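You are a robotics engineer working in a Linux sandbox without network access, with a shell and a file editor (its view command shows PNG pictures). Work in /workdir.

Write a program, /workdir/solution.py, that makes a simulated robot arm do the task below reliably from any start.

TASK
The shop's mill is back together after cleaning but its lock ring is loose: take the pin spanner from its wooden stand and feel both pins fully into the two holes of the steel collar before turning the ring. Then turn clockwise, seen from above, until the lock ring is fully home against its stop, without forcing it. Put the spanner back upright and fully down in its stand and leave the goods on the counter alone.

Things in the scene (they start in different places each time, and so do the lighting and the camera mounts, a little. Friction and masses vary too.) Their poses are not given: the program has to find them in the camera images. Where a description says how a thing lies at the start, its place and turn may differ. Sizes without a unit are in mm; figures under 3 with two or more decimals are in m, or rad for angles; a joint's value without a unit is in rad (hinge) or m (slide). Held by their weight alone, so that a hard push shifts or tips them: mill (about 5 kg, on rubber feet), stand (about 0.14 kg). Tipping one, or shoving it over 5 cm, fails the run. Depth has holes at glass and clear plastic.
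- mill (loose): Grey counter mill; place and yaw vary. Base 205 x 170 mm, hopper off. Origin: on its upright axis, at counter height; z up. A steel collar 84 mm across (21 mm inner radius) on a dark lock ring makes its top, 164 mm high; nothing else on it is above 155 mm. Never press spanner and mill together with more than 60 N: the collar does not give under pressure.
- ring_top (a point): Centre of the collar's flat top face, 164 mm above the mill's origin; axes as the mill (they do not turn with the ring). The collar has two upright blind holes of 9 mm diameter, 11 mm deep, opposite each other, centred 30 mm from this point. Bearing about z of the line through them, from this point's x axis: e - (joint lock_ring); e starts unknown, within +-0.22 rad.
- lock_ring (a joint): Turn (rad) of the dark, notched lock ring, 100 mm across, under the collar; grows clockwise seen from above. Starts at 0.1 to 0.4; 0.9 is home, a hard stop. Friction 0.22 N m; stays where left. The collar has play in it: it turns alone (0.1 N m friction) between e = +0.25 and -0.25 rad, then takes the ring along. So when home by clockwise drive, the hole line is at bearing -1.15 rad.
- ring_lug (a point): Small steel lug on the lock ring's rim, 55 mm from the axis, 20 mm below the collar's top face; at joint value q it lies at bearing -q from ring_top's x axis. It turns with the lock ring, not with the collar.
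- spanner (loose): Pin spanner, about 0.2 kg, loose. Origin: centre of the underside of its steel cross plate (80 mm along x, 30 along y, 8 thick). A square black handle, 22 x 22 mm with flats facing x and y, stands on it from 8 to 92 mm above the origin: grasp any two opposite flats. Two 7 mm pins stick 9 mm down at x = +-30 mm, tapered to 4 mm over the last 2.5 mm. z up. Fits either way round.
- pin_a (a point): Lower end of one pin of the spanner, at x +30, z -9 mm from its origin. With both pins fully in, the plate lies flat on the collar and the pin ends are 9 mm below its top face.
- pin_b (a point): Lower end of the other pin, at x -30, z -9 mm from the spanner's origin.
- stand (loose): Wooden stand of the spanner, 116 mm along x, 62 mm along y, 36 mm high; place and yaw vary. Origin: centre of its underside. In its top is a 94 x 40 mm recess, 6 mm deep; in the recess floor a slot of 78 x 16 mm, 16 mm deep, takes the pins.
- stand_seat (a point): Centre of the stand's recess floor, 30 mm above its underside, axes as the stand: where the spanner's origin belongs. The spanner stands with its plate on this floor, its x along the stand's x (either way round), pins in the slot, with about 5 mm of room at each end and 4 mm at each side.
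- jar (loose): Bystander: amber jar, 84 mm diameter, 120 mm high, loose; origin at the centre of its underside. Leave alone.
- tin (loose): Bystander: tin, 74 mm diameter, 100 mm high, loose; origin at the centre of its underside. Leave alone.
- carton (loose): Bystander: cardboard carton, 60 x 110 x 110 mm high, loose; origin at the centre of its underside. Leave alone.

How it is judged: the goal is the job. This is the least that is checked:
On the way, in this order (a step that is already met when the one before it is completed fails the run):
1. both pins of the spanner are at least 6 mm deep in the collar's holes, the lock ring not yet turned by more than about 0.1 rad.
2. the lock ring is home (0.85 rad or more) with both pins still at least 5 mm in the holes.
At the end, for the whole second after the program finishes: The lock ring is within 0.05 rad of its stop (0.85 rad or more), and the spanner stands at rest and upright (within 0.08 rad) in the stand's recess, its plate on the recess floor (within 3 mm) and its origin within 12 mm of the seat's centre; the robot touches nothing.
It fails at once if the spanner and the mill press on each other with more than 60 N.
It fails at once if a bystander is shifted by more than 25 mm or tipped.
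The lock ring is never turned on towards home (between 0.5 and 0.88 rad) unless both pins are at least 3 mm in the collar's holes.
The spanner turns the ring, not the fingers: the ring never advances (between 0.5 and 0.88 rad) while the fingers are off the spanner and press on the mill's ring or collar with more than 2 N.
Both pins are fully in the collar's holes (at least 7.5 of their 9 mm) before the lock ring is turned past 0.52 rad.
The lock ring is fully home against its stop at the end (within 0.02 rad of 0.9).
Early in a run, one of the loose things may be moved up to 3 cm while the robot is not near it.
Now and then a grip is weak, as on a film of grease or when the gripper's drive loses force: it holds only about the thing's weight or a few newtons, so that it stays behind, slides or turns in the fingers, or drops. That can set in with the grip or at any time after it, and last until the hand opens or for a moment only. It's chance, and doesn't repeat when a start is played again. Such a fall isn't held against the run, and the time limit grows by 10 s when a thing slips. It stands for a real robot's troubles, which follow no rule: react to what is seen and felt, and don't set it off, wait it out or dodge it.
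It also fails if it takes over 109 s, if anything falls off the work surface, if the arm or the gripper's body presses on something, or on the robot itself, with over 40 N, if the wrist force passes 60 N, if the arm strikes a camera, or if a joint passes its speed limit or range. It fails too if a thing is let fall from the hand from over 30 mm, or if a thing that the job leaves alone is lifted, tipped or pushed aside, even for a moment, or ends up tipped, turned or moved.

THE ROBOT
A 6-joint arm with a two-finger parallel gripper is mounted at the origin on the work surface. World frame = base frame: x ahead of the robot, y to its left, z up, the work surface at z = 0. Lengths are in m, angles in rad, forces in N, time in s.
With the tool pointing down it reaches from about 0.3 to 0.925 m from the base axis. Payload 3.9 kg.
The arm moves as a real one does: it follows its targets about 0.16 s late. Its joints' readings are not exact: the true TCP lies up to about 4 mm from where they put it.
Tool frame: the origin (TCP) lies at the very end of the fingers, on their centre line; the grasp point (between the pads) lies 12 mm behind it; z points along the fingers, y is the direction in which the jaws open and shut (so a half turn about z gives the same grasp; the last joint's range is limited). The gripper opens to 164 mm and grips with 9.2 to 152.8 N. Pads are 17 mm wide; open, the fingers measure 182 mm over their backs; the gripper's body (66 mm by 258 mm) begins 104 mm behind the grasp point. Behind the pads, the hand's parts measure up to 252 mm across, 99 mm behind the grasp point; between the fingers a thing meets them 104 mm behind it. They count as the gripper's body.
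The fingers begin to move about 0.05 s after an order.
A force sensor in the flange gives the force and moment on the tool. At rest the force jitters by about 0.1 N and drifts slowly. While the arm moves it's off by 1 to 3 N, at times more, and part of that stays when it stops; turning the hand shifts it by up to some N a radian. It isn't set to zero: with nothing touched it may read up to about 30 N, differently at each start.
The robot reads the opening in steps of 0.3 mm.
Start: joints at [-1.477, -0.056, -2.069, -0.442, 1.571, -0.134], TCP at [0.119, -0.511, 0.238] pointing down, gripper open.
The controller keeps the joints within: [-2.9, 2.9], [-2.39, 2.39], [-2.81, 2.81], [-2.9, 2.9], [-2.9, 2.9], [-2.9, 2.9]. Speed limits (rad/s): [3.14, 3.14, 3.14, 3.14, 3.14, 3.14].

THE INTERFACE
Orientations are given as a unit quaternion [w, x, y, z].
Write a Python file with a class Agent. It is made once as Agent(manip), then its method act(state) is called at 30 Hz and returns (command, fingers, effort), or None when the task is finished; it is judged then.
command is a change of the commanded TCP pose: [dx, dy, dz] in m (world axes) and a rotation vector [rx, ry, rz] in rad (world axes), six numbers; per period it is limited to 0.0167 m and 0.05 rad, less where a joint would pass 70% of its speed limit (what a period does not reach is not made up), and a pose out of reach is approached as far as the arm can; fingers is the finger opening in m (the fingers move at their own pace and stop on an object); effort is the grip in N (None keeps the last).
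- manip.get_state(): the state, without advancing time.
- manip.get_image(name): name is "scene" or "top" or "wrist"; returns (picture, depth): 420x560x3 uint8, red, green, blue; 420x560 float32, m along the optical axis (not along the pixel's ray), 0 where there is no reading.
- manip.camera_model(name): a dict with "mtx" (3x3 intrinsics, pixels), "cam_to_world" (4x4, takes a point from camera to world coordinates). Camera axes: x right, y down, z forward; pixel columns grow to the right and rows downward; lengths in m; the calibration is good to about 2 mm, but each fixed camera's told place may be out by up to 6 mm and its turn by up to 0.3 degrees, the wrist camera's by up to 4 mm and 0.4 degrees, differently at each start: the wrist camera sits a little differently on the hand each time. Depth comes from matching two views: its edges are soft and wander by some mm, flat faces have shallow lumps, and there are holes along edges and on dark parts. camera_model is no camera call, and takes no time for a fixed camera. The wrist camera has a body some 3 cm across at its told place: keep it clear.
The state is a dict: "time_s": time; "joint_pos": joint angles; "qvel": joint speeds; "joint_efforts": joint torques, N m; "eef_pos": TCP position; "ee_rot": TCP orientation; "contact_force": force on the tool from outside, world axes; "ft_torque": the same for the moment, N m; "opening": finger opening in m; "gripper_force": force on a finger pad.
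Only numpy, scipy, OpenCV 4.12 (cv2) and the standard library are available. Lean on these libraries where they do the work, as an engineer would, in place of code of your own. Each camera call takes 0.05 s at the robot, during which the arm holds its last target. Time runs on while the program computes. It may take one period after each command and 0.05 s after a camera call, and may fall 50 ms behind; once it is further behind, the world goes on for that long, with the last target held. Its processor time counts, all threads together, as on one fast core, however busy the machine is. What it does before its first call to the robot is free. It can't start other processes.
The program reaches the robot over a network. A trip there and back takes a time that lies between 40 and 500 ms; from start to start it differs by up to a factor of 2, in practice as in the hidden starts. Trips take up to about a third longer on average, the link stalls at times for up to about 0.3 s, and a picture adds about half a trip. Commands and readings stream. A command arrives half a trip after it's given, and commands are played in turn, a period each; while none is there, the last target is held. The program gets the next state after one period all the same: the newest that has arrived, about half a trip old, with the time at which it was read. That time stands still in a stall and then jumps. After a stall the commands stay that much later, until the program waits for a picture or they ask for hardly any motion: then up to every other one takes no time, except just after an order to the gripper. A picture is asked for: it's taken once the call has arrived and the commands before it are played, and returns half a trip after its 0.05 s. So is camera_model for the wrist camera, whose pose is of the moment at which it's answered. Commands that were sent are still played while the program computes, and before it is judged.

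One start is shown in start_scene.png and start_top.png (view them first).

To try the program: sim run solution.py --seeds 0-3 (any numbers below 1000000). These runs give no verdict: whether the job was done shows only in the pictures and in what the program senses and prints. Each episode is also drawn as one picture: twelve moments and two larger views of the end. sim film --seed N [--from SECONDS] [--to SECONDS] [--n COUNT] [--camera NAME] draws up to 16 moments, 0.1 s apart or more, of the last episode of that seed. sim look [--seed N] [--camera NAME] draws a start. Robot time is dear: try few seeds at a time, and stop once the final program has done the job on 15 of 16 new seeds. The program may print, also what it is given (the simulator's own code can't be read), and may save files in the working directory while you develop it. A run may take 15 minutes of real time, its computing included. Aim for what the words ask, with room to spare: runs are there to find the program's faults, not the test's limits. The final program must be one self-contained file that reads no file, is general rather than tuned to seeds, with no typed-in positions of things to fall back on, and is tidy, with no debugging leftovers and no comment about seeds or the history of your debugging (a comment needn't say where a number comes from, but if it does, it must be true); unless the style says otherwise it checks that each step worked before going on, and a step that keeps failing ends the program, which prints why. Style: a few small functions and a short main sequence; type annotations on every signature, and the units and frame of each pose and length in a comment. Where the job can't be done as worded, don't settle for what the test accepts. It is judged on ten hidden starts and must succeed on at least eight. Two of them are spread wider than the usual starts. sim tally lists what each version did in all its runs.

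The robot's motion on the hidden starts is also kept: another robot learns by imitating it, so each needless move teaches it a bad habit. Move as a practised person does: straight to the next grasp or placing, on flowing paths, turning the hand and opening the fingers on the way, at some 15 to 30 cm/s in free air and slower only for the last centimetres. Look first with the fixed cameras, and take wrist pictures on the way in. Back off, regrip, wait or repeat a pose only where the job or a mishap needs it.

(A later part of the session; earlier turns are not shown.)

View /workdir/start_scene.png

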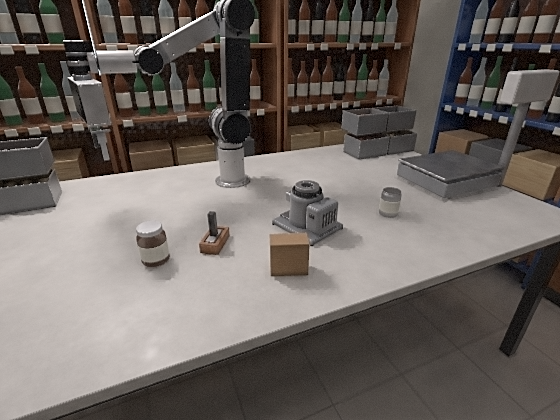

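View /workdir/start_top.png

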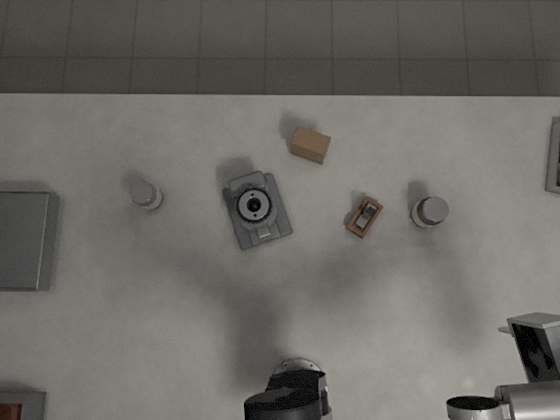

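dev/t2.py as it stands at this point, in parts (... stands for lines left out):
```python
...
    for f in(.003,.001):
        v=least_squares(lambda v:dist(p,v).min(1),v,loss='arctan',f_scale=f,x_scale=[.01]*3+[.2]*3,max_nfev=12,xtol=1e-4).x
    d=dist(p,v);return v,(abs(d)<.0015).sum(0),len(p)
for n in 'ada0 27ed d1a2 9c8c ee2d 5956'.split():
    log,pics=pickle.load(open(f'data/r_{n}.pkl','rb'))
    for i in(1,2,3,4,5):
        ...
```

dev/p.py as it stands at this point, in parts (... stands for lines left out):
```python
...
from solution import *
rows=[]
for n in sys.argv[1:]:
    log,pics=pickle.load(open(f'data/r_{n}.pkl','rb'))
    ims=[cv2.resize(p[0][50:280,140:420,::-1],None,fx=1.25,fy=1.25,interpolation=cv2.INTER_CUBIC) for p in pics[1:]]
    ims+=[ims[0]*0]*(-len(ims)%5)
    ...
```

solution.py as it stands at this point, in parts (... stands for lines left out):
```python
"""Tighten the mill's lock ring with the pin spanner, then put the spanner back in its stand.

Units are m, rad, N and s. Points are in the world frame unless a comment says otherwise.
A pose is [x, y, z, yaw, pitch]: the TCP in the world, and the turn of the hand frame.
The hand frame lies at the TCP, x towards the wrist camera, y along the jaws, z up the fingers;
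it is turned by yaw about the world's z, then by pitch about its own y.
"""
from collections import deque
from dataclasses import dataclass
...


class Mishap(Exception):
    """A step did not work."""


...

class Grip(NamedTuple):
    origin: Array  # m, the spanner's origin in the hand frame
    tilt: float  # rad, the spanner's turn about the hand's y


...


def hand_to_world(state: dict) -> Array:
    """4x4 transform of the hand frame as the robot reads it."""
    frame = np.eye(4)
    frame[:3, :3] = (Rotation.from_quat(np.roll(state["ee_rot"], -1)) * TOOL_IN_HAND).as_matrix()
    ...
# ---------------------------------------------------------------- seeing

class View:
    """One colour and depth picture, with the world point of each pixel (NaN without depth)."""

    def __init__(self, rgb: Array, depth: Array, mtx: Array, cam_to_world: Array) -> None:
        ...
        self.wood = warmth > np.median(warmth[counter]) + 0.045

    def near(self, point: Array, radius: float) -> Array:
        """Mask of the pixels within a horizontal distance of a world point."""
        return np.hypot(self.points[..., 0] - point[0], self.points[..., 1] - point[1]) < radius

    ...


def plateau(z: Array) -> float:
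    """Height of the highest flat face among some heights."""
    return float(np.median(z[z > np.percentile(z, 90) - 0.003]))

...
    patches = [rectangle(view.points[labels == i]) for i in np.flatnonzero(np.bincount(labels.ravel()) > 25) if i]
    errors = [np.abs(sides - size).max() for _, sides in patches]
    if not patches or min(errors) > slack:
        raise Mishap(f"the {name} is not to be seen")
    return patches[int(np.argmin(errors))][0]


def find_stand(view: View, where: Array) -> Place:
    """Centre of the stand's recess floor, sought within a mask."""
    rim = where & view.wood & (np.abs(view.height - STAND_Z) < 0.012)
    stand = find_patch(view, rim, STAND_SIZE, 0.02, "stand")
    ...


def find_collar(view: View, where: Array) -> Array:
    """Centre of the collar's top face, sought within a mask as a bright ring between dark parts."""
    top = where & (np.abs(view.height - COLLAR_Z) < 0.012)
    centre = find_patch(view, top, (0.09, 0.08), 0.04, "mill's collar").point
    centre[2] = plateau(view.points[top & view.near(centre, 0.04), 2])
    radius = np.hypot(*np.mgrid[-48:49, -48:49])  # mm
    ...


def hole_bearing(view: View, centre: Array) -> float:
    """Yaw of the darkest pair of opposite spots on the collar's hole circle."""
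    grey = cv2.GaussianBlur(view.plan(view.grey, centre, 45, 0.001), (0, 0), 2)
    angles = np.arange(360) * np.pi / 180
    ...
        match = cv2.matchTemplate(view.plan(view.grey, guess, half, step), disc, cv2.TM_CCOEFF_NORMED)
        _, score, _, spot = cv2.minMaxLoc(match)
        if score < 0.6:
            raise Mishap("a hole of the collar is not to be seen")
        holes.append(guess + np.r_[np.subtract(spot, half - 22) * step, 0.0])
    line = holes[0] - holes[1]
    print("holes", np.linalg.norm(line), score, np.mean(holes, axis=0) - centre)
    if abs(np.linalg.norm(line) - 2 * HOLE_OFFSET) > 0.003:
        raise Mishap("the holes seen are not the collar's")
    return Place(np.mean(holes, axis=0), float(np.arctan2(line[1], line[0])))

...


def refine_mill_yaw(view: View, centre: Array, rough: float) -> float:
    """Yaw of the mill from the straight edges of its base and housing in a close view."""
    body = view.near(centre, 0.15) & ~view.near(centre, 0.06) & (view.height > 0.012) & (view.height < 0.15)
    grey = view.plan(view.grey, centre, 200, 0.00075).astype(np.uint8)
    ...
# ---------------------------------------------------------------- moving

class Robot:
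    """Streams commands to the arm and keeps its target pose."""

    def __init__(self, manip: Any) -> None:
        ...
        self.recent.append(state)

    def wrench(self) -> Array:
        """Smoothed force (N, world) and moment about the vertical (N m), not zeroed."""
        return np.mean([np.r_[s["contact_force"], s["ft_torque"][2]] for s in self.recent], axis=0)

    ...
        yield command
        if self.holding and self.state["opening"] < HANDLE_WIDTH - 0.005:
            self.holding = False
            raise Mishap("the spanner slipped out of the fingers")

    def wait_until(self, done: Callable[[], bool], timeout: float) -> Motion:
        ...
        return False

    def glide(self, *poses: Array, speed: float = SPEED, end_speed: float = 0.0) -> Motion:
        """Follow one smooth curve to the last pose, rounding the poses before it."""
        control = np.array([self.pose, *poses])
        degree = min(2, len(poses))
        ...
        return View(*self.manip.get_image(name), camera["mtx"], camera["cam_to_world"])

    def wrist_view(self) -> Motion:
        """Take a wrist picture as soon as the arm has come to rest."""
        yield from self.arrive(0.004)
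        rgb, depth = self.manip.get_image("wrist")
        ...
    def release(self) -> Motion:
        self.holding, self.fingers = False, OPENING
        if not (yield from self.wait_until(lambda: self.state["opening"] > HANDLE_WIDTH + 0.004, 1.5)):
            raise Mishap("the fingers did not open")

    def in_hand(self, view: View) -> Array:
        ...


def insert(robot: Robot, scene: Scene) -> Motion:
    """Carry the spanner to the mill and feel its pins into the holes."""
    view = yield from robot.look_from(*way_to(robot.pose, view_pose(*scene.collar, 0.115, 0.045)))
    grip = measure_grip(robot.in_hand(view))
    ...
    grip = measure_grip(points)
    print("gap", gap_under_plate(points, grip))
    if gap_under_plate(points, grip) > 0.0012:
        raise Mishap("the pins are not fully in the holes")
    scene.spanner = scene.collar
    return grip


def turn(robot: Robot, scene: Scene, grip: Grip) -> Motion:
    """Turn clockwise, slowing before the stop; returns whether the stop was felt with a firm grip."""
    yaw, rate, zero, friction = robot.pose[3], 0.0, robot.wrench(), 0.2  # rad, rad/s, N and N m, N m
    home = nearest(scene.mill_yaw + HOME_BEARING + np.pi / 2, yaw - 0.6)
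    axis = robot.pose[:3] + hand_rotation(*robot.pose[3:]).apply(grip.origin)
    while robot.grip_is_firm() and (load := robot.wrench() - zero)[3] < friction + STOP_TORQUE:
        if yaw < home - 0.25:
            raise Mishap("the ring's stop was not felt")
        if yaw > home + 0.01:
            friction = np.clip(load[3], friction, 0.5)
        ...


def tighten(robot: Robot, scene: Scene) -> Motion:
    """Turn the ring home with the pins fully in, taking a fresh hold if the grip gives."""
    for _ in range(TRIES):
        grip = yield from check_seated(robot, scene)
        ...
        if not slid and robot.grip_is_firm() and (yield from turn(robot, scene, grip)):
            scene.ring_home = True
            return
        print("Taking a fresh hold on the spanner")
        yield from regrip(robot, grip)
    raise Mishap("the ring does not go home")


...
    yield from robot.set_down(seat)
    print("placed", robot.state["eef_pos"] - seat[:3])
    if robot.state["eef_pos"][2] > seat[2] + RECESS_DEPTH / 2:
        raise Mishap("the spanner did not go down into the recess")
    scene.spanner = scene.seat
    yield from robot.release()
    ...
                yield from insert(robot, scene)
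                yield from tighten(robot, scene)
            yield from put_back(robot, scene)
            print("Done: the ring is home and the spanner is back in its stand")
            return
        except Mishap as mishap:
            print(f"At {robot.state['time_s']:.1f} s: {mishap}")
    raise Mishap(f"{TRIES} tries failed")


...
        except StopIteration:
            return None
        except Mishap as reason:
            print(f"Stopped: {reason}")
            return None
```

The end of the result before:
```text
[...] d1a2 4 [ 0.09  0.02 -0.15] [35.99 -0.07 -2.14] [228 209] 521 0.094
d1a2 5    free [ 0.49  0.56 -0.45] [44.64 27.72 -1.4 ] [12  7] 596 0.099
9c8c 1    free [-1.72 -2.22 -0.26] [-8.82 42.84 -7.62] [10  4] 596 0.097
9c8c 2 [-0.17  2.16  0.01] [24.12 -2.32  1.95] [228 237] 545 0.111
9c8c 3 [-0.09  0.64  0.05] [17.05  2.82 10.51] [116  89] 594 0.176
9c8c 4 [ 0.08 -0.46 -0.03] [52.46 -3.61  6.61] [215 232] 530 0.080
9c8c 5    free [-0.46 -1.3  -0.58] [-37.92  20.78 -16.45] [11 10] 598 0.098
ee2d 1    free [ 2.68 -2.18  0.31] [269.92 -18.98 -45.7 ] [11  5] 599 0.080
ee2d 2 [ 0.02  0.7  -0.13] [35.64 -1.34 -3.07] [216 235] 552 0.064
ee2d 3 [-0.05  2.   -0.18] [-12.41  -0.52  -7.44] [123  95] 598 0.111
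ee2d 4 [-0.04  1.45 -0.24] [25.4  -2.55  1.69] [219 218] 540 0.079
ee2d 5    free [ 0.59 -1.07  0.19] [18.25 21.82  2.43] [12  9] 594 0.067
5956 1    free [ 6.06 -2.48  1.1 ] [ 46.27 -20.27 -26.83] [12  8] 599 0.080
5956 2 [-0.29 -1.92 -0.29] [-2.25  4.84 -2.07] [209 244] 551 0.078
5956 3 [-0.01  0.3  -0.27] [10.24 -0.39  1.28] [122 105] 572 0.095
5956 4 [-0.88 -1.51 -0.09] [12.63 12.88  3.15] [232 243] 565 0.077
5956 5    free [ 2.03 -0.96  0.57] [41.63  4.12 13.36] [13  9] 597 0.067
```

```bash
cd /workdir; cat > solution.py <<'E'
"""Tighten the mill's lock ring with the pin spanner, then put the spanner back in its stand.

Units are m, rad, N and s. Points are in the world frame unless a comment says otherwise.
The hand frame lies at the TCP: x towards the wrist camera, y along the jaws, z up the fingers.
A pose is [x, y, z, yaw, pitch]: the TCP in the world (m), and the hand frame's turn (rad),
first about the world's z, then about its own y.
"""
from collections import deque
from dataclasses import dataclass
from itertools import product
from typing import Any, Callable, Generator, NamedTuple, Optional

import cv2
import numpy as np
from scipy import ndimage
from scipy.interpolate import BSpline
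from scipy.optimize import least_squares
from scipy.spatial.transform import Rotation

cv2.setNumThreads(1)

Array = np.ndarray
Motion = Generator[Array, None, Any]  # yields one TCP command per period

DT = 1 / 30  # s
UP = np.array([0.0, 0.0, 1.0])
QUARTER = np.pi / 2
TRIES = 5

# The things (m): heights above the counter, and lengths in each thing's own frame.
COLLAR_Z, HOLE_OFFSET, HOLE_RADIUS = 0.164, 0.030, 0.0045
STAND_Z, STAND_SIZE, RECESS_DEPTH = 0.036, (0.116, 0.062), 0.006
HANDLE_TOP, HANDLE_WIDTH, PLATE_TOP, PLATE_SIZE, PIN_LENGTH = 0.092, 0.022, 0.008, (0.080, 0.030), 0.009
SPANNER_CENTRES = np.array([[0.0, 0.0, 0.004], [0.0, 0.0, 0.050]])  # plate and handle as boxes
SPANNER_HALF_SIZES = np.array([[0.040, 0.015, 0.004], [0.011, 0.011, 0.042]])
HOME_BEARING = -1.15  # rad, hole line from the mill's x axis when the ring is home

# The robot.
PAD_WIDTH, OPENING = 0.017, 0.050  # m
ARM_OFFSET = 0.07  # m, the TCP lies this far to the left of the arm's plane when it points down
WRIST_LIMIT = 2.75  # rad, usable range of the last joint
HAND_BOXES = np.array([[[-0.012, -0.040, -0.003], [0.012, 0.040, 0.5]],  # m, hand frame, with a margin: fingers,
                       [[-0.045, -0.140, 0.098], [0.045, 0.140, 0.5]],  # body,
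                       [[-0.060, -0.060, 0.200], [0.115, 0.060, 0.5]]])  # camera and wrist

# Its motion.
GRIP_FORCE, PRESS_FORCE = 100.0, 4.5  # N
GRIP_HEIGHT = 0.045  # m, TCP above the spanner's origin
TRAVEL_Z = 0.27  # m, TCP height at which the held spanner clears the mill
SPEED, NEAR_SPEED, FEEL_SPEED = 0.28, 0.10, 0.008  # m/s
TURN_SPEED = 1.4  # rad/s
MAX_PITCH = 0.9  # rad
STOP_TORQUE = 0.2  # N m, rise over the ring's friction that marks its stop


class Mishap(Exception):
    """A step did not work."""


class Place(NamedTuple):
    point: Array  # m, world
    yaw: float  # rad, world


class Lie(NamedTuple):
    """Full pose of the spanner in some frame."""
    origin: Array  # m
    rotation: Rotation


class Grip(NamedTuple):
    origin: Array  # m, the spanner's origin in the hand frame
    tilt: float = 0.0  # rad, the handle's turn about the hand's y
    twist: float = QUARTER  # rad, the plate's long side from the hand's x


USUAL_GRIP = Grip(-GRIP_HEIGHT * UP)


@dataclass
class Scene:
    """What is known so far. The yaw of a place is the hand's yaw when it holds the spanner there."""
    seat: Place  # the stand's recess floor
    collar: Place  # the collar's top
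    mill_yaw: float  # rad, world
    spanner: Place  # where the spanner last stood
    things: Array  # m, world, N x 3: what stood on the counter at the start
    ring_home: bool = False


# ---------------------------------------------------------------- geometry

def hand_rotation(yaw: float, pitch: float = 0.0) -> Rotation:
    return Rotation.from_euler("ZY", [yaw, pitch])


def heading(yaw: float) -> Array:
    return np.array([np.cos(yaw), np.sin(yaw), 0.0])


def nearest(angle: float, to: float, period: float = np.pi) -> float:
    """The equivalent of an angle that lies closest to another angle."""
    return float(to + (angle - to + period / 2) % period - period / 2)


def facing(thing: Place, hand_yaw: float) -> Place:
    """A thing's place with the hand's yaw, close to a given one, that puts the jaws along the thing."""
    return Place(thing.point, nearest(thing.yaw + QUARTER, hand_yaw))


def hand_to_world(state: dict) -> Array:
    """4x4 transform of the hand frame as the robot reads it."""
    frame = np.eye(4)
    frame[:3, :3] = Rotation.from_quat(np.roll(state["ee_rot"], -1)).as_matrix() * [1, -1, -1]
    frame[:3, 3] = state["eef_pos"]
    return frame


def pose_for(origin: Array, yaw: float, grip: Grip, lean: float = 0.0) -> Array:
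    """Pose that holds the spanner's origin at a world point, the handle leaning about the jaws' axis."""
    pitch = lean - grip.tilt
    return np.r_[origin - hand_rotation(yaw, pitch).apply(grip.origin), yaw, pitch]


def held_origin(pose: Array, grip: Grip) -> Array:
    return pose[:3] + hand_rotation(*pose[3:]).apply(grip.origin)


def raised(pose: Array, height: float) -> Array:
    return pose + [0.0, 0.0, height, 0.0, 0.0]


def view_pose(place: Place, height: float, back: float, grip: Grip = USUAL_GRIP) -> Array:
    """Pose with the spanner's origin a height above a place, set back so that the camera sees the place."""
    return pose_for(place.point + height * UP - back * heading(place.yaw), place.yaw, grip)


def way_to(start: Array, goal: Array) -> list[Array]:
    """Poses to round on the way to a goal: straight up, over the things and clear of the robot's base."""
    if np.linalg.norm(goal[:2] - start[:2]) < 0.08:
        return [raised(start, max(0.0, goal[2] - start[2])), goal]
    middle = (start + goal) / 2
    middle[:2] *= max(1.0, 0.42 / np.linalg.norm(middle[:2]))
    middle[2] = max(TRAVEL_Z, goal[2])
    lift = max(0.075, middle[2] - start[2])
    return [raised(start, lift / 2), raised(start, lift), middle, goal]


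def last_joint(pose: Array) -> float:
    """Rough angle of the last joint at a pose, not wrapped."""
    rotation = hand_rotation(*pose[3:])
    x, y, _ = pose[:3] + rotation.apply(0.3 * UP)
    first = np.arctan2(y, x) - np.arcsin(ARM_OFFSET / max(np.hypot(x, y), 0.2))
    angle = -(hand_rotation(-first) * rotation).as_euler("YXZ")[2]
    return nearest(angle, first - pose[3], 2 * np.pi)


def can_take(pose: Array, things: Array) -> bool:
    """Whether the arm reaches a pose, the hand clear of some world points there and on its way in."""
    rotation = hand_rotation(*pose[3:])
    wrist = pose[:3] + rotation.apply(0.3 * UP)
    if abs(last_joint(pose)) > WRIST_LIMIT or not 0.28 < np.linalg.norm(wrist[:2]) < 0.85:
        return False
    points = rotation.inv().apply(things - pose[:3])[:, None]
    return ((points > HAND_BOXES[:, 0]) & (points < HAND_BOXES[:, 1])).all(axis=2).sum() < 4


# ---------------------------------------------------------------- seeing

class View:
    """One colour and depth picture, with the world point of each pixel (NaN without depth)."""

    def __init__(self, rgb: Array, depth: Array, mtx: Array, cam_to_world: Array) -> None:
        self.mtx, self.cam_to_world = mtx, cam_to_world
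        rows, cols = np.indices(depth.shape)
        rays = np.dstack([cols, rows, np.ones_like(cols)]) @ (cam_to_world[:3, :3] @ np.linalg.inv(mtx)).T
        self.points = cam_to_world[:3, 3] + rays * np.where(depth > 0, depth, np.nan)[..., None]
        counter = np.abs(self.points[..., 2]) < 0.025
        self.counter_z = np.median(self.points[counter][:, 2])  # m, world, as this camera has it
        self.height = self.points[..., 2] - self.counter_z
        self.grey = cv2.cvtColor(rgb, cv2.COLOR_RGB2GRAY).astype(np.float32)
        self.dark = self.grey < 0.55 * np.median(self.grey[counter])
        red, green, blue = cv2.split(cv2.blur(rgb.astype(np.float32), (3, 3)))
        warmth = (red - blue) / (red + green + blue + 30)
        self.wood = warmth > np.median(warmth[counter]) + 0.045

    def near(self, point: Array, radius: float) -> Array:
        """Mask of the pixels within a horizontal distance of a world point."""
        return np.hypot(self.points[..., 0] - point[0], self.points[..., 1] - point[1]) < radius

    def plan(self, image: Array, centre: Array, half: int, step: float) -> Array:
        """Resample an image on the level plane through centre, step m a pixel: columns along x, rows along y."""
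        grid = np.c_[step * np.eye(3)[:, :2], centre - [half * step, half * step, 0] - self.cam_to_world[:3, 3]]
        return cv2.warpPerspective(image, self.mtx @ self.cam_to_world[:3, :3].T @ grid, (2 * half + 1,) * 2,
                                   flags=cv2.INTER_LINEAR | cv2.WARP_INVERSE_MAP)

    def patches(self, mask: Array, least: int) -> list[Array]:
        """The world points of each connected patch of a mask that has enough pixels."""
        labels = ndimage.label(cv2.dilate(mask.astype(np.uint8), np.ones((3, 3))))[0][mask]
        points = self.points[mask]
        return [points[labels == i] for i in np.flatnonzero(np.bincount(labels) >= least)]


def plateau(z: Array) -> float:
    """Height of the highest flat face among some heights."""
    return float(np.median(z[z > np.percentile(z, 90) - 0.003]))


def find_patch(view: View, mask: Array, size: tuple[float, float], slack: float, name: str) -> Place:
    """Top centre, and yaw of the long side, of the patch whose outline best has a given length and width."""
    found = None
    for points in view.patches(mask, 25):
        centre, sides, degrees = cv2.minAreaRect(points[:, :2].astype(np.float32))
        error = np.abs(np.sort(sides)[::-1] - size).max()
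        if error < slack:
            yaw = np.radians(degrees) + QUARTER * (sides[0] < sides[1])
            found, slack = Place(np.r_[centre, plateau(points[:, 2])], nearest(yaw, 0.0)), error
    if found is None:
        raise Mishap(f"the {name} is not to be seen")
    return found


def find_stand(view: View, where: Array) -> Place:
    """Centre of the stand's recess floor, sought within a mask."""
    rim = find_patch(view, where & view.wood & (np.abs(view.height - STAND_Z) < 0.012), STAND_SIZE, 0.025, "stand")
    return Place(rim.point - RECESS_DEPTH * UP, rim.yaw)


def find_collar(view: View, where: Array) -> Array:
    """Centre of the collar's top face, sought within a mask as a bright ring between dark parts."""
    top = where & (np.abs(view.height - COLLAR_Z) < 0.012)
    centre = find_patch(view, top, (0.09, 0.08), 0.045, "mill's collar").point
    radius = np.hypot(*np.mgrid[-48:49, -48:49])  # mm
    ring = np.where(radius > 48, 0.0, np.where((radius > 21) & (radius < 42), 1.0, -1.0)).astype(np.float32)
    grey = view.plan(view.grey, centre, 78, 0.001)
    hidden = view.plan((view.height > COLLAR_Z + 0.02).astype(np.float32), centre, 78, 0.001) > 0
    match = cv2.matchTemplate(np.where(hidden, 0, grey - grey[48:109, 48:109].mean()), ring, cv2.TM_CCORR)
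    return centre + np.r_[np.subtract(cv2.minMaxLoc(match)[3], 30) * 0.001, 0.0]


def hole_bearing(view: View, centre: Array) -> float:
    """Yaw of the darkest pair of opposite spots on the collar's hole circle."""
    grey = cv2.GaussianBlur(view.plan(view.grey, centre, 45, 0.001), (0, 0), 2)
    angles = np.radians(np.arange(360))
    around = ndimage.map_coordinates(grey, 45 + 1000 * HOLE_OFFSET * np.array([np.sin(angles), np.cos(angles)]))
    return float(angles[np.argmin(around[:180] + around[180:])])


def find_holes(view: View, centre: Array) -> Place:
    """Midpoint and yaw of the line through the collar's two holes, from a close view."""
    step, half = 0.00025, 34  # m a pixel, pixels
    disc = (np.hypot(*np.mgrid[-22:23, -22:23]) * step > HOLE_RADIUS).astype(np.float32)
    arm, holes = HOLE_OFFSET * heading(hole_bearing(view, centre)), []
    for guess in (centre + arm, centre - arm):
        match = cv2.matchTemplate(view.plan(view.grey, guess, half, step), disc, cv2.TM_CCOEFF_NORMED)
        _, score, _, spot = cv2.minMaxLoc(match)
        if score < 0.5:
            raise Mishap("a hole of the collar is not to be seen")
        holes.append(guess + np.r_[np.subtract(spot, half - 22) * step, 0.0])
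    line = holes[0] - holes[1]
    if abs(np.linalg.norm(line) - 2 * HOLE_OFFSET) > 0.003:
        raise Mishap("the holes seen are not the collar's")
    return Place(np.mean(holes, axis=0), float(np.arctan2(line[1], line[0])))


def rough_mill_yaw(view: View, centre: Array) -> float:
    """The long direction of the mill's tall body."""
    tall = view.near(centre, 0.13) & (view.height > 0.07) & (view.height < COLLAR_Z + 0.015)
    body = max(view.patches(tall, 1), key=len)
    x, y = np.linalg.eigh(np.cov(body[:, :2].T))[1][:, -1]
    return nearest(np.arctan2(y, x), 0.0)


def fine_mill_yaw(view: View, centre: Array, rough: float) -> float:
    """Yaw of the mill from the straight edges of its base and housing in a close view."""
    body = view.near(centre, 0.15) & ~view.near(centre, 0.06) & (view.height > 0.012) & (view.height < 0.15)
    grey = view.plan(view.grey, centre, 200, 0.00075).astype(np.uint8)
    mask = view.plan(cv2.dilate(body.astype(np.uint8), np.ones((5, 5))), centre, 200, 0.00075)
    ends = cv2.createLineSegmentDetector().detect(grey)[0].reshape(-1, 2, 2)
    middle = ends.mean(axis=1).astype(int).clip(0, 400)
    lines = (ends[:, 1] - ends[:, 0])[mask[middle[:, 1], middle[:, 0]] > 0]
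    yaws = np.array([nearest(np.arctan2(y, x), rough, QUARTER) for x, y in lines])
    weights = (lines ** 2).sum(axis=1)
    agree = np.abs(yaws[:, None] - yaws) < 0.025
    best = agree[np.argmax(agree @ weights)]
    return float(np.average(yaws[best], weights=weights[best]))


def find_upright_spanner(view: View, floor: Array) -> Optional[Place]:
    """Origin and yaw of the spanner if it stands upright on a floor near a world point."""
    z = view.points[..., 2]
    top = view.near(floor, 0.06) & (np.abs(z - floor[2] - HANDLE_TOP) < 0.015)
    if top.sum() < 50:
        return None
    try:
        top &= np.abs(z - plateau(z[top])) < 0.003
        origin = find_patch(view, top, (HANDLE_WIDTH, HANDLE_WIDTH), 0.008, "handle").point - HANDLE_TOP * UP
        steel = view.near(origin, 0.05) & ~view.wood & (np.abs(z - origin[2] - PLATE_TOP) < 0.004)
        plate = find_patch(view, steel, PLATE_SIZE, 0.014, "plate")
    except Mishap:
        return None
    return Place(origin, plate.yaw) if np.linalg.norm((plate.point - origin)[:2]) < 0.007 else None


def camera_offset(points: Array, opening: float) -> Array:
    """Error of the wrist camera's told place, from the open fingers among its points (m, hand frame)."""
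    x, y, z = points.T
    fingers = (np.abs(z - 0.025) < 0.015) & (np.abs(x) < 0.02) & (np.abs(np.abs(y) - opening / 2 - 0.005) < 0.014)
    pads = np.percentile(y[fingers & (y > 0)], 20), np.percentile(y[fingers & (y < 0)], 80)
    return np.array([np.percentile(x[fingers], 80) - PAD_WIDTH / 2, np.mean(pads), 0.0])


def measure_grip(points: Array) -> Grip:
    """How the spanner hangs between the jaws, from the points of a wrist view (m, hand frame)."""
    x, y, z = points[(np.abs(points) < [0.05, 0.036, 0.1]).all(axis=1)].T
    wings = (np.abs(y) > 0.024) & (z < -0.005)
    plate_z = np.percentile(z[wings], 60) if wings.any() else np.nan
    face = (np.abs(y) < 0.007) & (z > plate_z + 0.01) & (z < plate_z + 0.07)
    if min(wings.sum(), face.sum()) < 60:
        raise Mishap("the spanner is not to be seen in the hand")
    slope = np.polyfit(z[face], x[face], 1)[0]
    tilt = float(np.arctan(slope)) if abs(slope) > 0.05 else 0.0
    axis_x = np.median(x[face] - np.tan(tilt) * (z[face] - plate_z)) - HANDLE_WIDTH / 2 / np.cos(tilt)
    middle = np.argsort(np.abs(x[wings] - axis_x))[:wings.sum() // 3]
    top = np.array([axis_x, 0.0, np.median(z[wings][middle])])
    return Grip(top - hand_rotation(0.0, tilt).apply(PLATE_TOP * UP), tilt)


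def gap_under_plate(points: Array, grip: Grip) -> float:
    """Height of the held spanner's plate over the collar, from the points of a wrist view (m, hand frame)."""
    x, y, z = hand_rotation(0.0, -grip.tilt).apply(points - grip.origin).T
    collar = (np.abs(x - 0.031) < 0.006) & (np.abs(y) < 0.015) & (np.abs(z) < 0.02)
    return float(-np.median(z[collar])) if collar.sum() > 50 else np.inf


def spanner_distances(points: Array, lie: Lie) -> Array:
    """Signed distances (m, N x 2) of points from the spanner's plate and handle."""
    local = (points - lie.origin) @ lie.rotation.as_matrix()
    beyond = np.abs(local[:, None] - SPANNER_CENTRES) - SPANNER_HALF_SIZES
    return np.linalg.norm(beyond.clip(min=0), axis=2) + beyond.max(axis=2).clip(max=0)


def fit_spanner(points: Array, guesses: list[Lie]) -> tuple[float, Lie]:
    """Fit the spanner's shape to points from the likeliest guesses; returns the best score (0 to 1) and pose."""
    points = points[::1 + len(points) // 500]

    def lie_of(values: Array) -> Lie:
        return Lie(values[:3], Rotation.from_rotvec(values[3:]))

    def misfit(values: Array) -> Array:
        return spanner_distances(points, lie_of(values)).min(axis=1)

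    def refined(values: Array) -> tuple[float, Lie]:
        for reach in (0.004, 0.0015):
            values = least_squares(misfit, values, loss="arctan", f_scale=reach, x_scale=[0.01] * 3 + [0.2] * 3,
                                   max_nfev=10).x
        on_parts = (np.abs(spanner_distances(points, lie_of(values))) < 0.002).sum(axis=0)
        close = (misfit(values) < 0.01).sum()
        return (on_parts.sum() / close if on_parts.min() > 12 else 0.0), lie_of(values)

    starts = sorted((np.r_[guess.origin, guess.rotation.as_rotvec()] for guess in guesses),
                    key=lambda values: np.abs(misfit(values)).clip(max=0.006).sum())
    return max((refined(values) for values in starts[:3]), key=lambda fit: fit[0])


def find_fallen_spanner(view: View, where: Array) -> Optional[Lie]:
    """World pose of the spanner however it lies, sought within a mask from the dark patches of its handle."""
    solid = where & ~view.wood & (view.height > 0.006)
    fits = []
    for patch in view.patches(solid & view.dark, 100):
        centre = patch.mean(axis=0)
        spread, axes = np.linalg.eigh(np.cov(patch.T))
        print("patch", len(patch), centre, np.sqrt(spread))
        if not 0.01 < np.sqrt(spread[2]) < 0.04 or np.sqrt(spread[1]) > 0.016:
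            continue
        guesses = []
        for sign, roll, along in product((1, -1), np.arange(8) * np.pi / 8, (0.035, 0.045, 0.055, 0.065)):
            rotation = Rotation.align_vectors([sign * axes[:, 2]], [UP])[0] * hand_rotation(roll)
            guesses.append(Lie(centre - 0.008 * UP - rotation.apply(along * UP), rotation))
        fits.append(fit_spanner(view.points[solid & view.near(centre, 0.085)], guesses))
        print("fit", fits[-1][0], fits[-1][1].origin, fits[-1][1].rotation.apply(UP))
    score, lie = max(fits, key=lambda fit: fit[0], default=(0.0, None))
    return lie if score > 0.65 else None


def fit_grip(points: Array, planned: Grip) -> Grip:
    """How a spanner taken at a slant sits between the jaws, from the points of a wrist view (m, hand frame)."""
    x, y, z = points.T
    fingers = (np.abs(x) < 0.016) & (np.abs(y) > 0.009) & (z > -0.008)
    guesses = []
    for tilt, slide in product(planned.tilt + np.array([-0.2, 0.0, 0.2]), (-0.01, 0.0, 0.01)):
        rotation = Rotation.from_euler("YZ", [tilt, planned.twist])
        guesses.append(Lie(rotation.apply((slide - np.linalg.norm(planned.origin)) * UP), rotation))
    score, lie = fit_spanner(points[(np.abs(points) < [0.1, 0.045, 0.1]).all(axis=1) & ~fingers], guesses)
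    print("fit grip", score, lie.origin, lie.rotation.apply(UP), planned)
    if score < 0.5:
        raise Mishap("the spanner is not to be seen in the hand")
    x, _, z = lie.rotation.apply(UP)
    return Grip(lie.origin * [1, 0, 1], float(np.arctan2(x, z)), planned.twist)


# ---------------------------------------------------------------- moving

class Robot:
    """Streams commands to the arm and keeps its target pose."""

    def __init__(self, manip: Any) -> None:
        self.manip = manip
        self.state = manip.get_state()
        self.recent = deque([self.state] * 4, maxlen=4)
        joints = self.state["joint_pos"]
        self.pose = np.r_[self.state["eef_pos"], joints[0] - joints[5], 0.0]
        self.fingers = OPENING
        self.grip: Optional[Grip] = None  # how the spanner is held, if it is
        self.lost_at: Optional[Array] = None  # m, world: the TCP when the spanner last slipped out
        camera = manip.camera_model("wrist")
        self.mtx = camera["mtx"]
        self.cam_to_hand = np.linalg.inv(hand_to_world(self.state)) @ camera["cam_to_world"]
        view = View(*manip.get_image("wrist"), self.mtx, camera["cam_to_world"])
        self.cam_to_hand[:3, 3] -= camera_offset(self.in_hand(view), self.state["opening"])

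    def update(self, state: dict) -> None:
        self.state = state
        self.recent.append(state)

    def wrench(self) -> Array:
        """Smoothed force (N, world) and moment about the vertical (N m), not zeroed."""
        return np.mean([np.r_[s["contact_force"], s["ft_torque"][2]] for s in self.recent], axis=0)

    def stalled(self) -> bool:
        """Whether the link has stopped bringing new readings."""
        return self.recent[-1]["time_s"] == self.recent[-3]["time_s"]

    def grip_is_firm(self) -> bool:
        return self.state["gripper_force"] > 0.7 * GRIP_FORCE and abs(self.state["opening"] - HANDLE_WIDTH) < 0.0007

    def in_hand(self, view: View) -> Array:
        """The points of a wrist view, N x 3, in the hand frame."""
        frame = view.cam_to_world @ np.linalg.inv(self.cam_to_hand)
        return (view.points.reshape(-1, 3) - frame[:3, 3]) @ frame[:3, :3]

    def top_view(self) -> View:
        camera = self.manip.camera_model("top")
        return View(*self.manip.get_image("top"), camera["mtx"], camera["cam_to_world"])

    def step(self, pose: Array) -> Motion:
        """Spend one period moving the target to a pose."""
        turn = hand_rotation(*pose[3:]) * hand_rotation(*self.pose[3:]).inv()
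        command = np.r_[pose[:3] - self.pose[:3], turn.as_rotvec()]
        self.pose = pose.copy()
        yield command
        if self.grip and self.state["opening"] < HANDLE_WIDTH - 0.005:
            self.grip, self.lost_at = None, self.state["eef_pos"]
            raise Mishap("the spanner slipped out of the fingers")

    def wait_until(self, done: Callable[[], bool], timeout: float) -> Motion:
        for _ in range(round(timeout / DT)):
            yield from self.step(self.pose)
            if done():
                return True
        return False

    def arrive(self, within: float) -> Motion:
        yield from self.wait_until(lambda: np.linalg.norm(self.state["eef_pos"] - self.pose[:3]) < within, 1.0)

    def glide(self, *poses: Array, speed: float = SPEED, end_speed: float = 0.0) -> Motion:
        """Follow one smooth curve to the last pose, rounding the poses before it."""
        control = np.array([self.pose, *poses])
        degree = min(2, len(poses))
        knots = np.r_[[0] * degree, np.linspace(0, 1, len(control) - degree + 1), [1] * degree]
        path = BSpline(knots, control, degree)(np.linspace(0, 1, 300))
        steps = np.diff(path, axis=0)
        turns = np.linalg.norm(steps[:, 3:] * [1, 2], axis=1) * speed / TURN_SPEED
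        along = np.r_[0, np.cumsum(np.maximum(np.linalg.norm(steps[:, :3], axis=1), turns) + 1e-9)]
        done, pace, acceleration = 0.0, 0.0, 0.6  # m, m/s, m/s^2
        while done < along[-1]:
            braking = np.sqrt(end_speed ** 2 + acceleration * (along[-1] - done))
            pace = min(speed, pace + acceleration * DT, braking)
            done += pace * DT
            yield from self.step(np.array([np.interp(done, along, axis) for axis in path.T]))

    def wrist_view(self) -> Motion:
        """Take a wrist picture as soon as the arm has come to rest."""
        yield from self.arrive(0.004)
        rgb, depth = self.manip.get_image("wrist")
        self.update(self.manip.get_state())
        return View(rgb, depth, self.mtx, hand_to_world(self.state) @ self.cam_to_hand)

    def look_from(self, *poses: Array) -> Motion:
        """Glide to a pose in free air, take a wrist picture and match the target to the arm's reading."""
        yield from self.glide(*poses)
        view = yield from self.wrist_view()
        if np.abs(self.state["qvel"]).max() < 0.02:
            self.pose[:3] = self.state["eef_pos"]
        return view

    def set_down(self, seat: Array) -> Motion:
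        """Feel down to a seat pose, giving way sideways, until the spanner bears lightly on something."""
        start, zero = self.pose[2], self.wrench()
        for period in range(round(6.0 / DT)):
            if period < 20 and self.state["eef_pos"][2] > start:
                zero = self.wrench()
            force = (self.wrench() - zero)[:3]
            if force[2] > PRESS_FORCE or self.pose[2] < seat[2] - 0.005:
                break
            sink = FEEL_SPEED if self.pose[2] > seat[2] + 0.0005 else FEEL_SPEED / 3
            aside = 0.0005 * (force[:2] - force[:2].clip(-1.5, 1.5))  # m/s
            yield from self.step(self.pose + np.r_[aside, -sink, 0.0, 0.0] * DT * (not self.stalled()))
        yield from self.step(raised(self.pose, max(0.0, self.state["eef_pos"][2] - 0.0005 - self.pose[2])))

    def close(self, grip: Grip) -> Motion:
        """Close the fingers on the handle, and once more if the hold is not firm."""
        yield from self.arrive(0.010)
        for _ in range(2):
            self.fingers = 0.0
            if (yield from self.wait_until(self.grip_is_firm, 1.2)):
                self.grip = grip
                return
            yield from self.release()
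        raise Mishap("the fingers get no firm hold on the handle")

    def release(self) -> Motion:
        self.grip, self.fingers = None, OPENING
        if not (yield from self.wait_until(lambda: self.state["opening"] > HANDLE_WIDTH + 0.006, 1.5)):
            raise Mishap("the fingers did not open")


# ---------------------------------------------------------------- the steps of the job

def survey(robot: Robot) -> Scene:
    """Find the stand and the mill from above, and choose which way round to hold the spanner."""
    view = robot.top_view()
    reach = view.near(np.zeros(3), 0.9) & ~view.near(np.zeros(3), 0.2)
    stand, centre = find_stand(view, reach), find_collar(view, reach)
    mill_yaw = rough_mill_yaw(view, centre)
    holes_yaw = nearest(hole_bearing(view, centre), mill_yaw - 0.25)

    def cost(side: float) -> float:
        stops = [(stand.point, stand.yaw), (centre, holes_yaw), (centre, mill_yaw + HOME_BEARING)]
        turn = max(abs(last_joint(np.r_[point, yaw + side, 0.0])) for point, yaw in stops)
        return 100 * max(0.0, turn - WRIST_LIMIT) - heading(holes_yaw + side) @ (centre - stand.point)

    side = min((-QUARTER, QUARTER), key=cost)
    seat = Place(stand.point, stand.yaw + side)
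    things = reach & (view.height > 0.02) & (view.height < 0.15) & ~view.near(stand.point, 0.08)
    things &= ~view.near(centre, 0.14)
    return Scene(seat, Place(centre, holes_yaw + side), mill_yaw, seat, view.points[things])


def pick_up(robot: Robot, scene: Scene) -> Motion:
    """Look at the spanner from above and take it by the handle; one that has fallen is stood up first."""
    robot.fingers = OPENING
    for _ in range(TRIES):
        look = view_pose(scene.spanner, 0.105, 0.01)
        view = yield from robot.look_from(*approach(robot.pose, look))
        if spanner := find_upright_spanner(view, scene.spanner.point):
            scene.spanner = facing(spanner, scene.spanner.yaw)
            grasp = pose_for(*scene.spanner, USUAL_GRIP)
            yield from robot.glide(raised(grasp, 0.08), raised(grasp, 0.05), grasp)
            return (yield from robot.close(USUAL_GRIP))
        yield from stand_up(robot, scene)
    raise Mishap("the spanner does not stay upright")


def approach(start: Array, goal: Array) -> list[Array]:
    """The way to a goal for an empty hand, which need not rise first if it is above the things."""
    way = way_to(start, goal)
    return way[-2:] if start[2] > COLLAR_Z + 0.05 else way


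def insert(robot: Robot, scene: Scene) -> Motion:
    """Carry the spanner to the mill and feel its pins into the holes."""
    view = yield from robot.look_from(*way_to(robot.pose, view_pose(scene.collar, 0.07, 0.045)))
    robot.grip = measure_grip(robot.in_hand(view))
    scene.collar = Place(find_collar(view, view.near(scene.collar.point, 0.11)), scene.collar.yaw)
    scene.collar = facing(find_holes(view, scene.collar.point), scene.collar.yaw)
    scene.mill_yaw = fine_mill_yaw(view, scene.collar.point, scene.mill_yaw)
    seat = pose_for(*scene.collar, robot.grip)
    yield from robot.glide(raised(seat, 0.035), raised(seat, PIN_LENGTH + 0.002), end_speed=FEEL_SPEED)
    yield from robot.set_down(seat)
    print("down", robot.state["eef_pos"] - seat[:3], robot.grip)


def check_seated(robot: Robot, scene: Scene) -> Motion:
    """See that the plate lies on the collar, and how the spanner now sits in the hand."""
    points = robot.in_hand((yield from robot.wrist_view()))
    robot.grip = measure_grip(points)
    print("gap", gap_under_plate(points, robot.grip))
    if gap_under_plate(points, robot.grip) > 0.0012:
        raise Mishap("the pins are not fully in the holes")
    scene.spanner = scene.collar


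def turn(robot: Robot, scene: Scene) -> Motion:
    """Turn clockwise, slowing before the stop; returns whether the stop was felt with a firm grip."""
    grip, zero = robot.grip, robot.wrench()
    axis = held_origin(robot.pose, grip)
    yaw, rate, friction = robot.pose[3], 0.0, 0.35  # rad, rad/s, N m
    home = nearest(scene.mill_yaw + HOME_BEARING + QUARTER, yaw - 0.6)
    while robot.grip_is_firm():
        load = robot.wrench() - zero
        if yaw > home:
            friction = min(load[3], 0.6)
        if load[3] > friction + STOP_TORQUE:
            break
        if yaw < home - 0.2:
            raise Mishap("the ring's stop was not felt")
        rate = min(rate + 2.0 * DT, np.clip(3.0 * (yaw - home + 0.02), 0.05, 0.7))
        yaw -= rate * DT * (not robot.stalled())
        axis[:2] += 0.0005 * DT * (load[:2] - load[:2].clip(-3, 3))
        scene.spanner = scene.collar = Place(scene.collar.point, yaw)
        yield from robot.step(pose_for(axis, yaw, grip))
    felt = robot.grip_is_firm() and yaw < home + 0.05
    print("turned", yaw - home, friction, felt)
    yield from robot.glide(pose_for(axis, yaw + 0.055, grip))  # takes the load off the pins
    return felt


def tighten(robot: Robot, scene: Scene) -> Motion:
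    """Turn the ring home with the pins fully in, taking a fresh hold if the grip gives."""
    for _ in range(TRIES):
        yield from check_seated(robot, scene)
        slid = robot.grip.tilt or np.linalg.norm(robot.grip.origin - USUAL_GRIP.origin) > 0.01
        if not slid and robot.grip_is_firm() and (yield from turn(robot, scene)):
            scene.ring_home = True
            return
        print("Taking a fresh hold on the spanner")
        grasp = pose_for(held_origin(robot.pose, robot.grip), robot.pose[3], USUAL_GRIP)
        yield from robot.release()
        yield from robot.glide(grasp)
        yield from robot.close(USUAL_GRIP)
    raise Mishap("the ring does not go home")


def set_in_stand(robot: Robot, scene: Scene, yaw: float, measure: Callable[[Array], Grip]) -> Motion:
    """Carry the spanner to the stand with the hand at about a given yaw, feel it down and let go."""
    look = view_pose(Place(scene.seat.point, yaw), 0.135, 0.025, robot.grip)
    view = yield from robot.look_from(*way_to(robot.pose, look))
    robot.grip = measure(robot.in_hand(view))
    stand = find_stand(view, view.near(scene.seat.point, 0.13))
    scene.seat = facing(stand, scene.seat.yaw)
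    seat = pose_for(stand.point, nearest(stand.yaw + robot.grip.twist, yaw), robot.grip)
    yield from robot.glide(raised(seat, 0.06), raised(seat, 0.03), raised(seat, RECESS_DEPTH + 0.002),
                           end_speed=FEEL_SPEED)
    yield from robot.set_down(seat)
    print("placed", robot.state["eef_pos"] - seat[:3])
    if robot.state["eef_pos"][2] > seat[2] + 0.6 * RECESS_DEPTH:
        raise Mishap("the spanner did not go down into the recess")
    scene.spanner = scene.seat
    yield from robot.release()


def put_back(robot: Robot, scene: Scene) -> Motion:
    """Return the spanner, and check from above how it stands."""
    yield from set_in_stand(robot, scene, scene.seat.yaw, measure_grip)
    view = yield from robot.look_from(raised(robot.pose, 0.09))
    stand = find_stand(view, view.near(scene.seat.point, 0.13))
    spanner = find_upright_spanner(view, stand.point)
    print("final", spanner and spanner.point - stand.point)
    if not spanner or (np.abs(spanner.point - stand.point) > [0.009, 0.009, 0.0025]).any():
        raise Mishap("the spanner is not upright and fully down in its stand")


# ---------------------------------------------------------------- a spanner that has fallen

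def search(robot: Robot, scene: Scene) -> Motion:
    """Look around for the spanner; returns its world pose and the world points of the other things."""
    lost_at = scene.spanner.point if robot.lost_at is None else robot.lost_at
    for point in (lost_at, scene.seat.point, scene.collar.point):
        look = view_pose(Place(point * [1, 1, 0], scene.seat.yaw), 0.25, 0.05)
        view = yield from robot.look_from(*approach(robot.pose, look))
        below = (view.height < look[2] - 0.03) & view.near(point, 0.4)
        if lie := find_fallen_spanner(view, below):
            points = view.points[below & (view.height > 0.01)]
            points = points[spanner_distances(points, lie).min(axis=1) > 0.012][::4] - view.counter_z * UP
            robot.lost_at = lie.origin
            return Lie(lie.origin - view.counter_z * UP, lie.rotation), np.r_[points, scene.things]
    raise Mishap("the spanner is nowhere to be seen")


def stand_yaw(scene: Scene, grip: Grip, things: Array) -> Optional[float]:
    """A yaw of the hand at which a grip can set the spanner in its stand, if there is one."""
    if not -MAX_PITCH <= grip.tilt <= 0.3 and False:
        return None
    if not -MAX_PITCH <= grip.tilt <= 0.3:  # leaning the other way, the camera does not see the plate
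        return None
    yaws = scene.seat.yaw + QUARTER - grip.twist + np.pi * np.array([0, -1, 1])
    return next((yaw for yaw in yaws if can_take(pose_for(scene.seat.point, yaw, grip), things)), None)


def plan_grasp(lie: Lie, things: Array, scene: Scene) -> tuple[Array, Grip]:
    """A free grasp of the handle: the least slanted one that reaches the stand, or else one from above."""
    long_side, short_side, handle = lie.rotation.as_matrix().T
    twist, jaws = (QUARTER, long_side) if abs(long_side[2]) < abs(short_side[2]) + 0.3 else (0.0, short_side)
    if abs(handle[2]) < 0.7:
        jaws = np.cross(handle, UP)
    grasps = []
    for turns, pitch, along in product(range(-2, 3), np.linspace(-MAX_PITCH, MAX_PITCH, 13), (0.055, 0.07, 0.04)):
        yaw = np.arctan2(jaws[1], jaws[0]) + QUARTER + turns * np.pi
        tilt = np.arctan2(handle @ heading(yaw), handle[2]) - pitch
        pose = np.r_[lie.origin + along * handle, yaw, pitch]
        if abs(tilt) < 1.9 and can_take(pose, things):
            grasps.append((pose, Grip(hand_rotation(0.0, tilt).apply(-along * UP), tilt, twist)))
    if not grasps:
        raise Mishap("the spanner lies where the hand cannot take it")
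    direct = [grasp for grasp in grasps if stand_yaw(scene, grasp[1], things) is not None]
    return min(direct or grasps, key=lambda grasp: abs(grasp[0][4]) + 1.5 * abs(grasp[1].tilt) * bool(direct))


def lay_down(robot: Robot, things: Array) -> Motion:
    """Lay the spanner on the nearest free spot of the counter that leaves room for a slanted grasp."""
    grip = robot.grip
    lean = np.copysign(QUARTER, grip.tilt)
    height = PLATE_SIZE[1 if grip.twist else 0] / 2  # m, of the origin when it lies
    spots = [np.array([x, y, height]) for x, y in product(np.arange(0.35, 0.7, 0.04), np.arange(-0.4, 0.41, 0.04))]
    spots.sort(key=lambda spot: np.linalg.norm(spot - robot.pose[:3]))
    for spot, turns in product(spots, (0, 1, -1, 2, -2, 3, -3, 4, -4)):
        yaw = robot.pose[3] + turns * np.pi / 4
        seat = pose_for(spot, yaw, grip, lean)
        regrasp = np.r_[seat[:3], nearest(yaw + np.pi * (lean > 0), 0.0, 2 * np.pi), -MAX_PITCH]
        roomy = np.linalg.norm((things - (spot + seat[:3]) / 2)[:, :2], axis=1).min() > 0.09
        if roomy and can_take(seat, things) and can_take(regrasp, things):
            yield from robot.glide(*way_to(robot.pose, raised(seat, 0.2)), raised(seat, 0.1), raised(seat, 0.012),
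                                   end_speed=FEEL_SPEED)
            yield from robot.set_down(raised(seat, -0.003))
            robot.lost_at = spot
            return (yield from robot.release())
    raise Mishap("there is no free spot to turn the spanner round")


def drawn_back(pose: Array, distance: float) -> Array:
    """A pose moved back along the fingers."""
    return pose + np.r_[hand_rotation(*pose[3:]).apply(distance * UP), 0.0, 0.0]


def stand_up(robot: Robot, scene: Scene) -> Motion:
    """Take the fallen spanner and set it in its stand, or else lay it where that can be done."""
    lie, things = yield from search(robot, scene)
    grasp, grip = plan_grasp(lie, things, scene)
    print("grasp", grasp, grip, stand_yaw(scene, grip, things))
    back = drawn_back(grasp, 0.1)
    yield from robot.glide(np.r_[back[:2], TRAVEL_Z, back[3:]], raised(back, 0.05), back, drawn_back(grasp, 0.04))
    yield from robot.glide(grasp, speed=NEAR_SPEED)
    yield from robot.close(grip)
    yaw = stand_yaw(scene, grip, things)
    if yaw is None:
        yield from lay_down(robot, things)
    else:
        yield from set_in_stand(robot, scene, yaw, lambda points: fit_grip(points, grip))
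    yield from robot.glide(drawn_back(robot.pose, 0.07), raised(drawn_back(robot.pose, 0.07), 0.1))


# ---------------------------------------------------------------- main sequence

def job(robot: Robot) -> Motion:
    scene = survey(robot)
    for _ in range(TRIES):
        try:
            if not robot.grip:
                yield from pick_up(robot, scene)
            if not scene.ring_home:
                yield from insert(robot, scene)
                yield from tighten(robot, scene)
            yield from put_back(robot, scene)
            print("Done: the ring is home and the spanner is back in its stand")
            return
        except Mishap as mishap:
            print(f"At {robot.state['time_s']:.1f} s: {mishap}")
    raise Mishap(f"{TRIES} tries failed")


class Agent:
    def __init__(self, manip: Any) -> None:
        self.robot = Robot(manip)
        self.sequence = job(self.robot)

    def act(self, state: dict) -> Optional[tuple[Array, float, float]]:
        self.robot.update(state)
        try:
            return next(self.sequence), self.robot.fingers, GRIP_FORCE
        except StopIteration:
            return None
        except Mishap as reason:
            print(f"Stopped: {reason}")
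            return None
E
python3 - <<'E'
s=open('/workdir/solution.py').read()
s=s.replace('''    if not -MAX_PITCH <= grip.tilt <= 0.3 and False:
        return None
''','')
open('/workdir/solution.py','w').write(s)
E
cat > dev/t3.py <<'E'
import sys,glob,pickle,time;sys.path.insert(0,'/workdir')
from solution import *
np.set_printoptions(precision=4,suppress=True,linewidth=200)
for n in 'ada0 27ed d1a2 9c8c ee2d 5956'.split():
    log,pics=pickle.load(open(f'data/r_{n}.pkl','rb'))
    V=[View(*p[:4]) for p in pics]
    print(max(abs(last_joint(l[1])-l[0]['joint_pos'][5]) for l in log if abs(l[0]['qvel']).max()<.003 and abs(l[0]['eef_pos']-l[1][:3]).max()<.001))
    class F: top_view=lambda s:V[0]
    sc=survey(F());print(sc.seat,sc.collar,sc.mill_yaw,len(sc.things))
    for i in(1,5):
        v=V[i];s=find_stand(v,v.height<1);print(s,find_upright_spanner(v,s.point))
    v=V[2];c=find_collar(v,v.near(sc.collar.point,.11));print(find_holes(v,c),fine_mill_yaw(v,c,sc.mill_yaw))
    v=V[1];t=time.process_time();find_fallen_spanner(v,v.height<.15);print(time.process_time()-t)
E
python3 dev/t3.py
```

```text
0.08088488801182403
Place(point=array([0.5607, 0.0898, 0.0397]), yaw=-1.9908732371318534) Place(point=array([ 0.41  , -0.1343,  0.1708]), yaw=-1.8675022996339319) 0.0750596418813334 6678
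Place(point=array([0.5591, 0.0985, 0.0294]), yaw=-0.4050356428162978) Place(point=array([0.5552, 0.0971, 0.0293]), yaw=-0.4119522716413977)
Place(point=array([0.559 , 0.0981, 0.0297]), yaw=-0.40250217767130536) Place(point=array([0.5597, 0.097 , 0.0296]), yaw=-0.4062701511396041)
Place(point=array([ 0.4292, -0.1381,  0.1633]), yaw=2.8341148723348093) 0.07185839127662381
patch 1044 [ 0.4768 -0.0787  0.0407] [0.0037 0.0161 0.0372]
patch 780 [0.5532 0.0956 0.092 ] [0.0079 0.0137 0.0373]
fit 0.9578947368421052 [0.5563 0.0987 0.0296] [ 0.0077 -0.0009  1.    ]
0.06307631600000008
0.09984272294906688
Place(point=array([ 0.5115, -0.2492,  0.0322]), yaw=1.180433902636608) Place(point=array([0.5186, 0.2253, 0.1652]), yaw=0.6283185307179586) -0.3128421799476975 6084
Place(point=array([ 0.517, -0.247,  0.024]), yaw=-0.3777198658314642) Place(point=array([ 0.5195, -0.2439,  0.024 ]), yaw=-0.3847756448235202)
Place(point=array([ 0.5164, -0.2471,  0.0243]), yaw=-0.3854415682540946) Place(point=array([ 0.5182, -0.247 ,  0.0242]), yaw=-0.37768364684063904)
Place(point=array([0.5392, 0.2209, 0.1581]), yaw=2.219084079465831) -0.9473829169206102
patch 1226 [ 0.5275 -0.2432  0.0727] [0.0076 0.0123 0.0393]
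fit 0.9485714285714286 [ 0.5173 -0.2444  0.0242] [0.0055 0.0005 1.    ]
0.06520281299999997
0.10116789934334314
Place(point=array([0.3972, 0.2093, 0.027 ]), yaw=-2.164866006683191) Place(point=array([ 0.3812, -0.2333,  0.161 ]), yaw=-2.3387411976724017) -0.27022253867129464 5674
Place(point=array([0.3919, 0.2087, 0.0243]), yaw=-0.5546335238873734) Place(point=array([0.3956, 0.2054, 0.0244]), yaw=-0.5724990071650335)
Place(point=array([0.3918, 0.2082, 0.0246]), yaw=-0.5428574250212073) Place(point=array([0.3917, 0.2086, 0.0249]), yaw=-0.5407246990412444)
Place(point=array([ 0.3552, -0.2209,  0.1587]), yaw=2.3766537232770277) -0.19815561287644898
patch 1034 [0.3956 0.2003 0.0785] [0.0065 0.0133 0.0399]
fit 0.9650872817955112 [0.3955 0.2066 0.0244] [-0.0002 -0.005   1.    ]
0.07505862300000032
0.04664396695669315
Place(point=array([ 0.487 , -0.197 ,  0.0313]), yaw=1.420516010694488) Place(point=array([0.4789, 0.1807, 0.1623]), yaw=0.9250245035569948) -0.03718649413117081 5723
Place(point=array([ 0.4844, -0.1932,  0.0284]), yaw=-0.2040876217126968) Place(point=array([ 0.482 , -0.1926,  0.0287]), yaw=-0.2441267839634378)
Place(point=array([ 0.484 , -0.1931,  0.0288]), yaw=-0.20344992778967708) Place(point=array([ 0.4852, -0.1937,  0.0292]), yaw=-0.200557468529742)
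Place(point=array([0.5034, 0.1829, 0.1625]), yaw=2.4875161942767594) -0.11187700294964605
patch 668 [ 0.4828 -0.1906  0.1049] [0.0059 0.0064 0.0278]
fit 0.9536082474226805 [ 0.4805 -0.1939  0.0285] [0.0002 0.0046 1.    ]
0.06992845599999997
0.047724673839421916
Place(point=array([0.5444, 0.1388, 0.0311]), yaw=-1.1872321206617396) Place(point=array([ 0.4173, -0.0685,  0.1638]), yaw=-2.0420352248333655) -0.2739265857917008 6457
Place(point=array([0.5437, 0.1418, 0.027 ]), yaw=0.38409560663916853) Place(point=array([0.5438, 0.1422, 0.0273]), yaw=0.366118903096484)
Place(point=array([0.5431, 0.1408, 0.0276]), yaw=0.38641458744786883) Place(point=array([0.5442, 0.142 , 0.0277]), yaw=0.3908134970679207)
Place(point=array([ 0.4035, -0.0726,  0.1615]), yaw=2.6602871243777058) -0.24774590989374937
patch 1142 [0.5332 0.1413 0.0718] [0.0068 0.0132 0.0408]
patch 2434 [ 0.3546 -0.02    0.0247] [0.012  0.0186 0.0336]
0.002140187999999821
0.046492281643734756
Place(point=array([ 0.4338, -0.2375,  0.037 ]), yaw=1.3715470029926013) Place(point=array([0.4445, 0.2053, 0.1691]), yaw=1.53588974175501) 0.2561402261519272 5394
Place(point=array([ 0.4315, -0.2312,  0.0299]), yaw=-0.16434739929431608) Place(point=array([ 0.4309, -0.2315,  0.0294]), yaw=-0.20231954906499272)
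Place(point=array([ 0.4313, -0.2305,  0.0303]), yaw=-0.16860739177400674) Place(point=array([ 0.4314, -0.2323,  0.0298]), yaw=-0.16718379901330493)
Place(point=array([0.4576, 0.2138, 0.164 ]), yaw=3.102359163836994) 0.25557074661471596
patch 1064 [ 0.4334 -0.2271  0.0838] [0.0075 0.0139 0.0377]
fit 0.9828571428571429 [ 0.4309 -0.2316  0.0297] [-0.0079 -0.0031  1.    ]
0.06377586999999973
```

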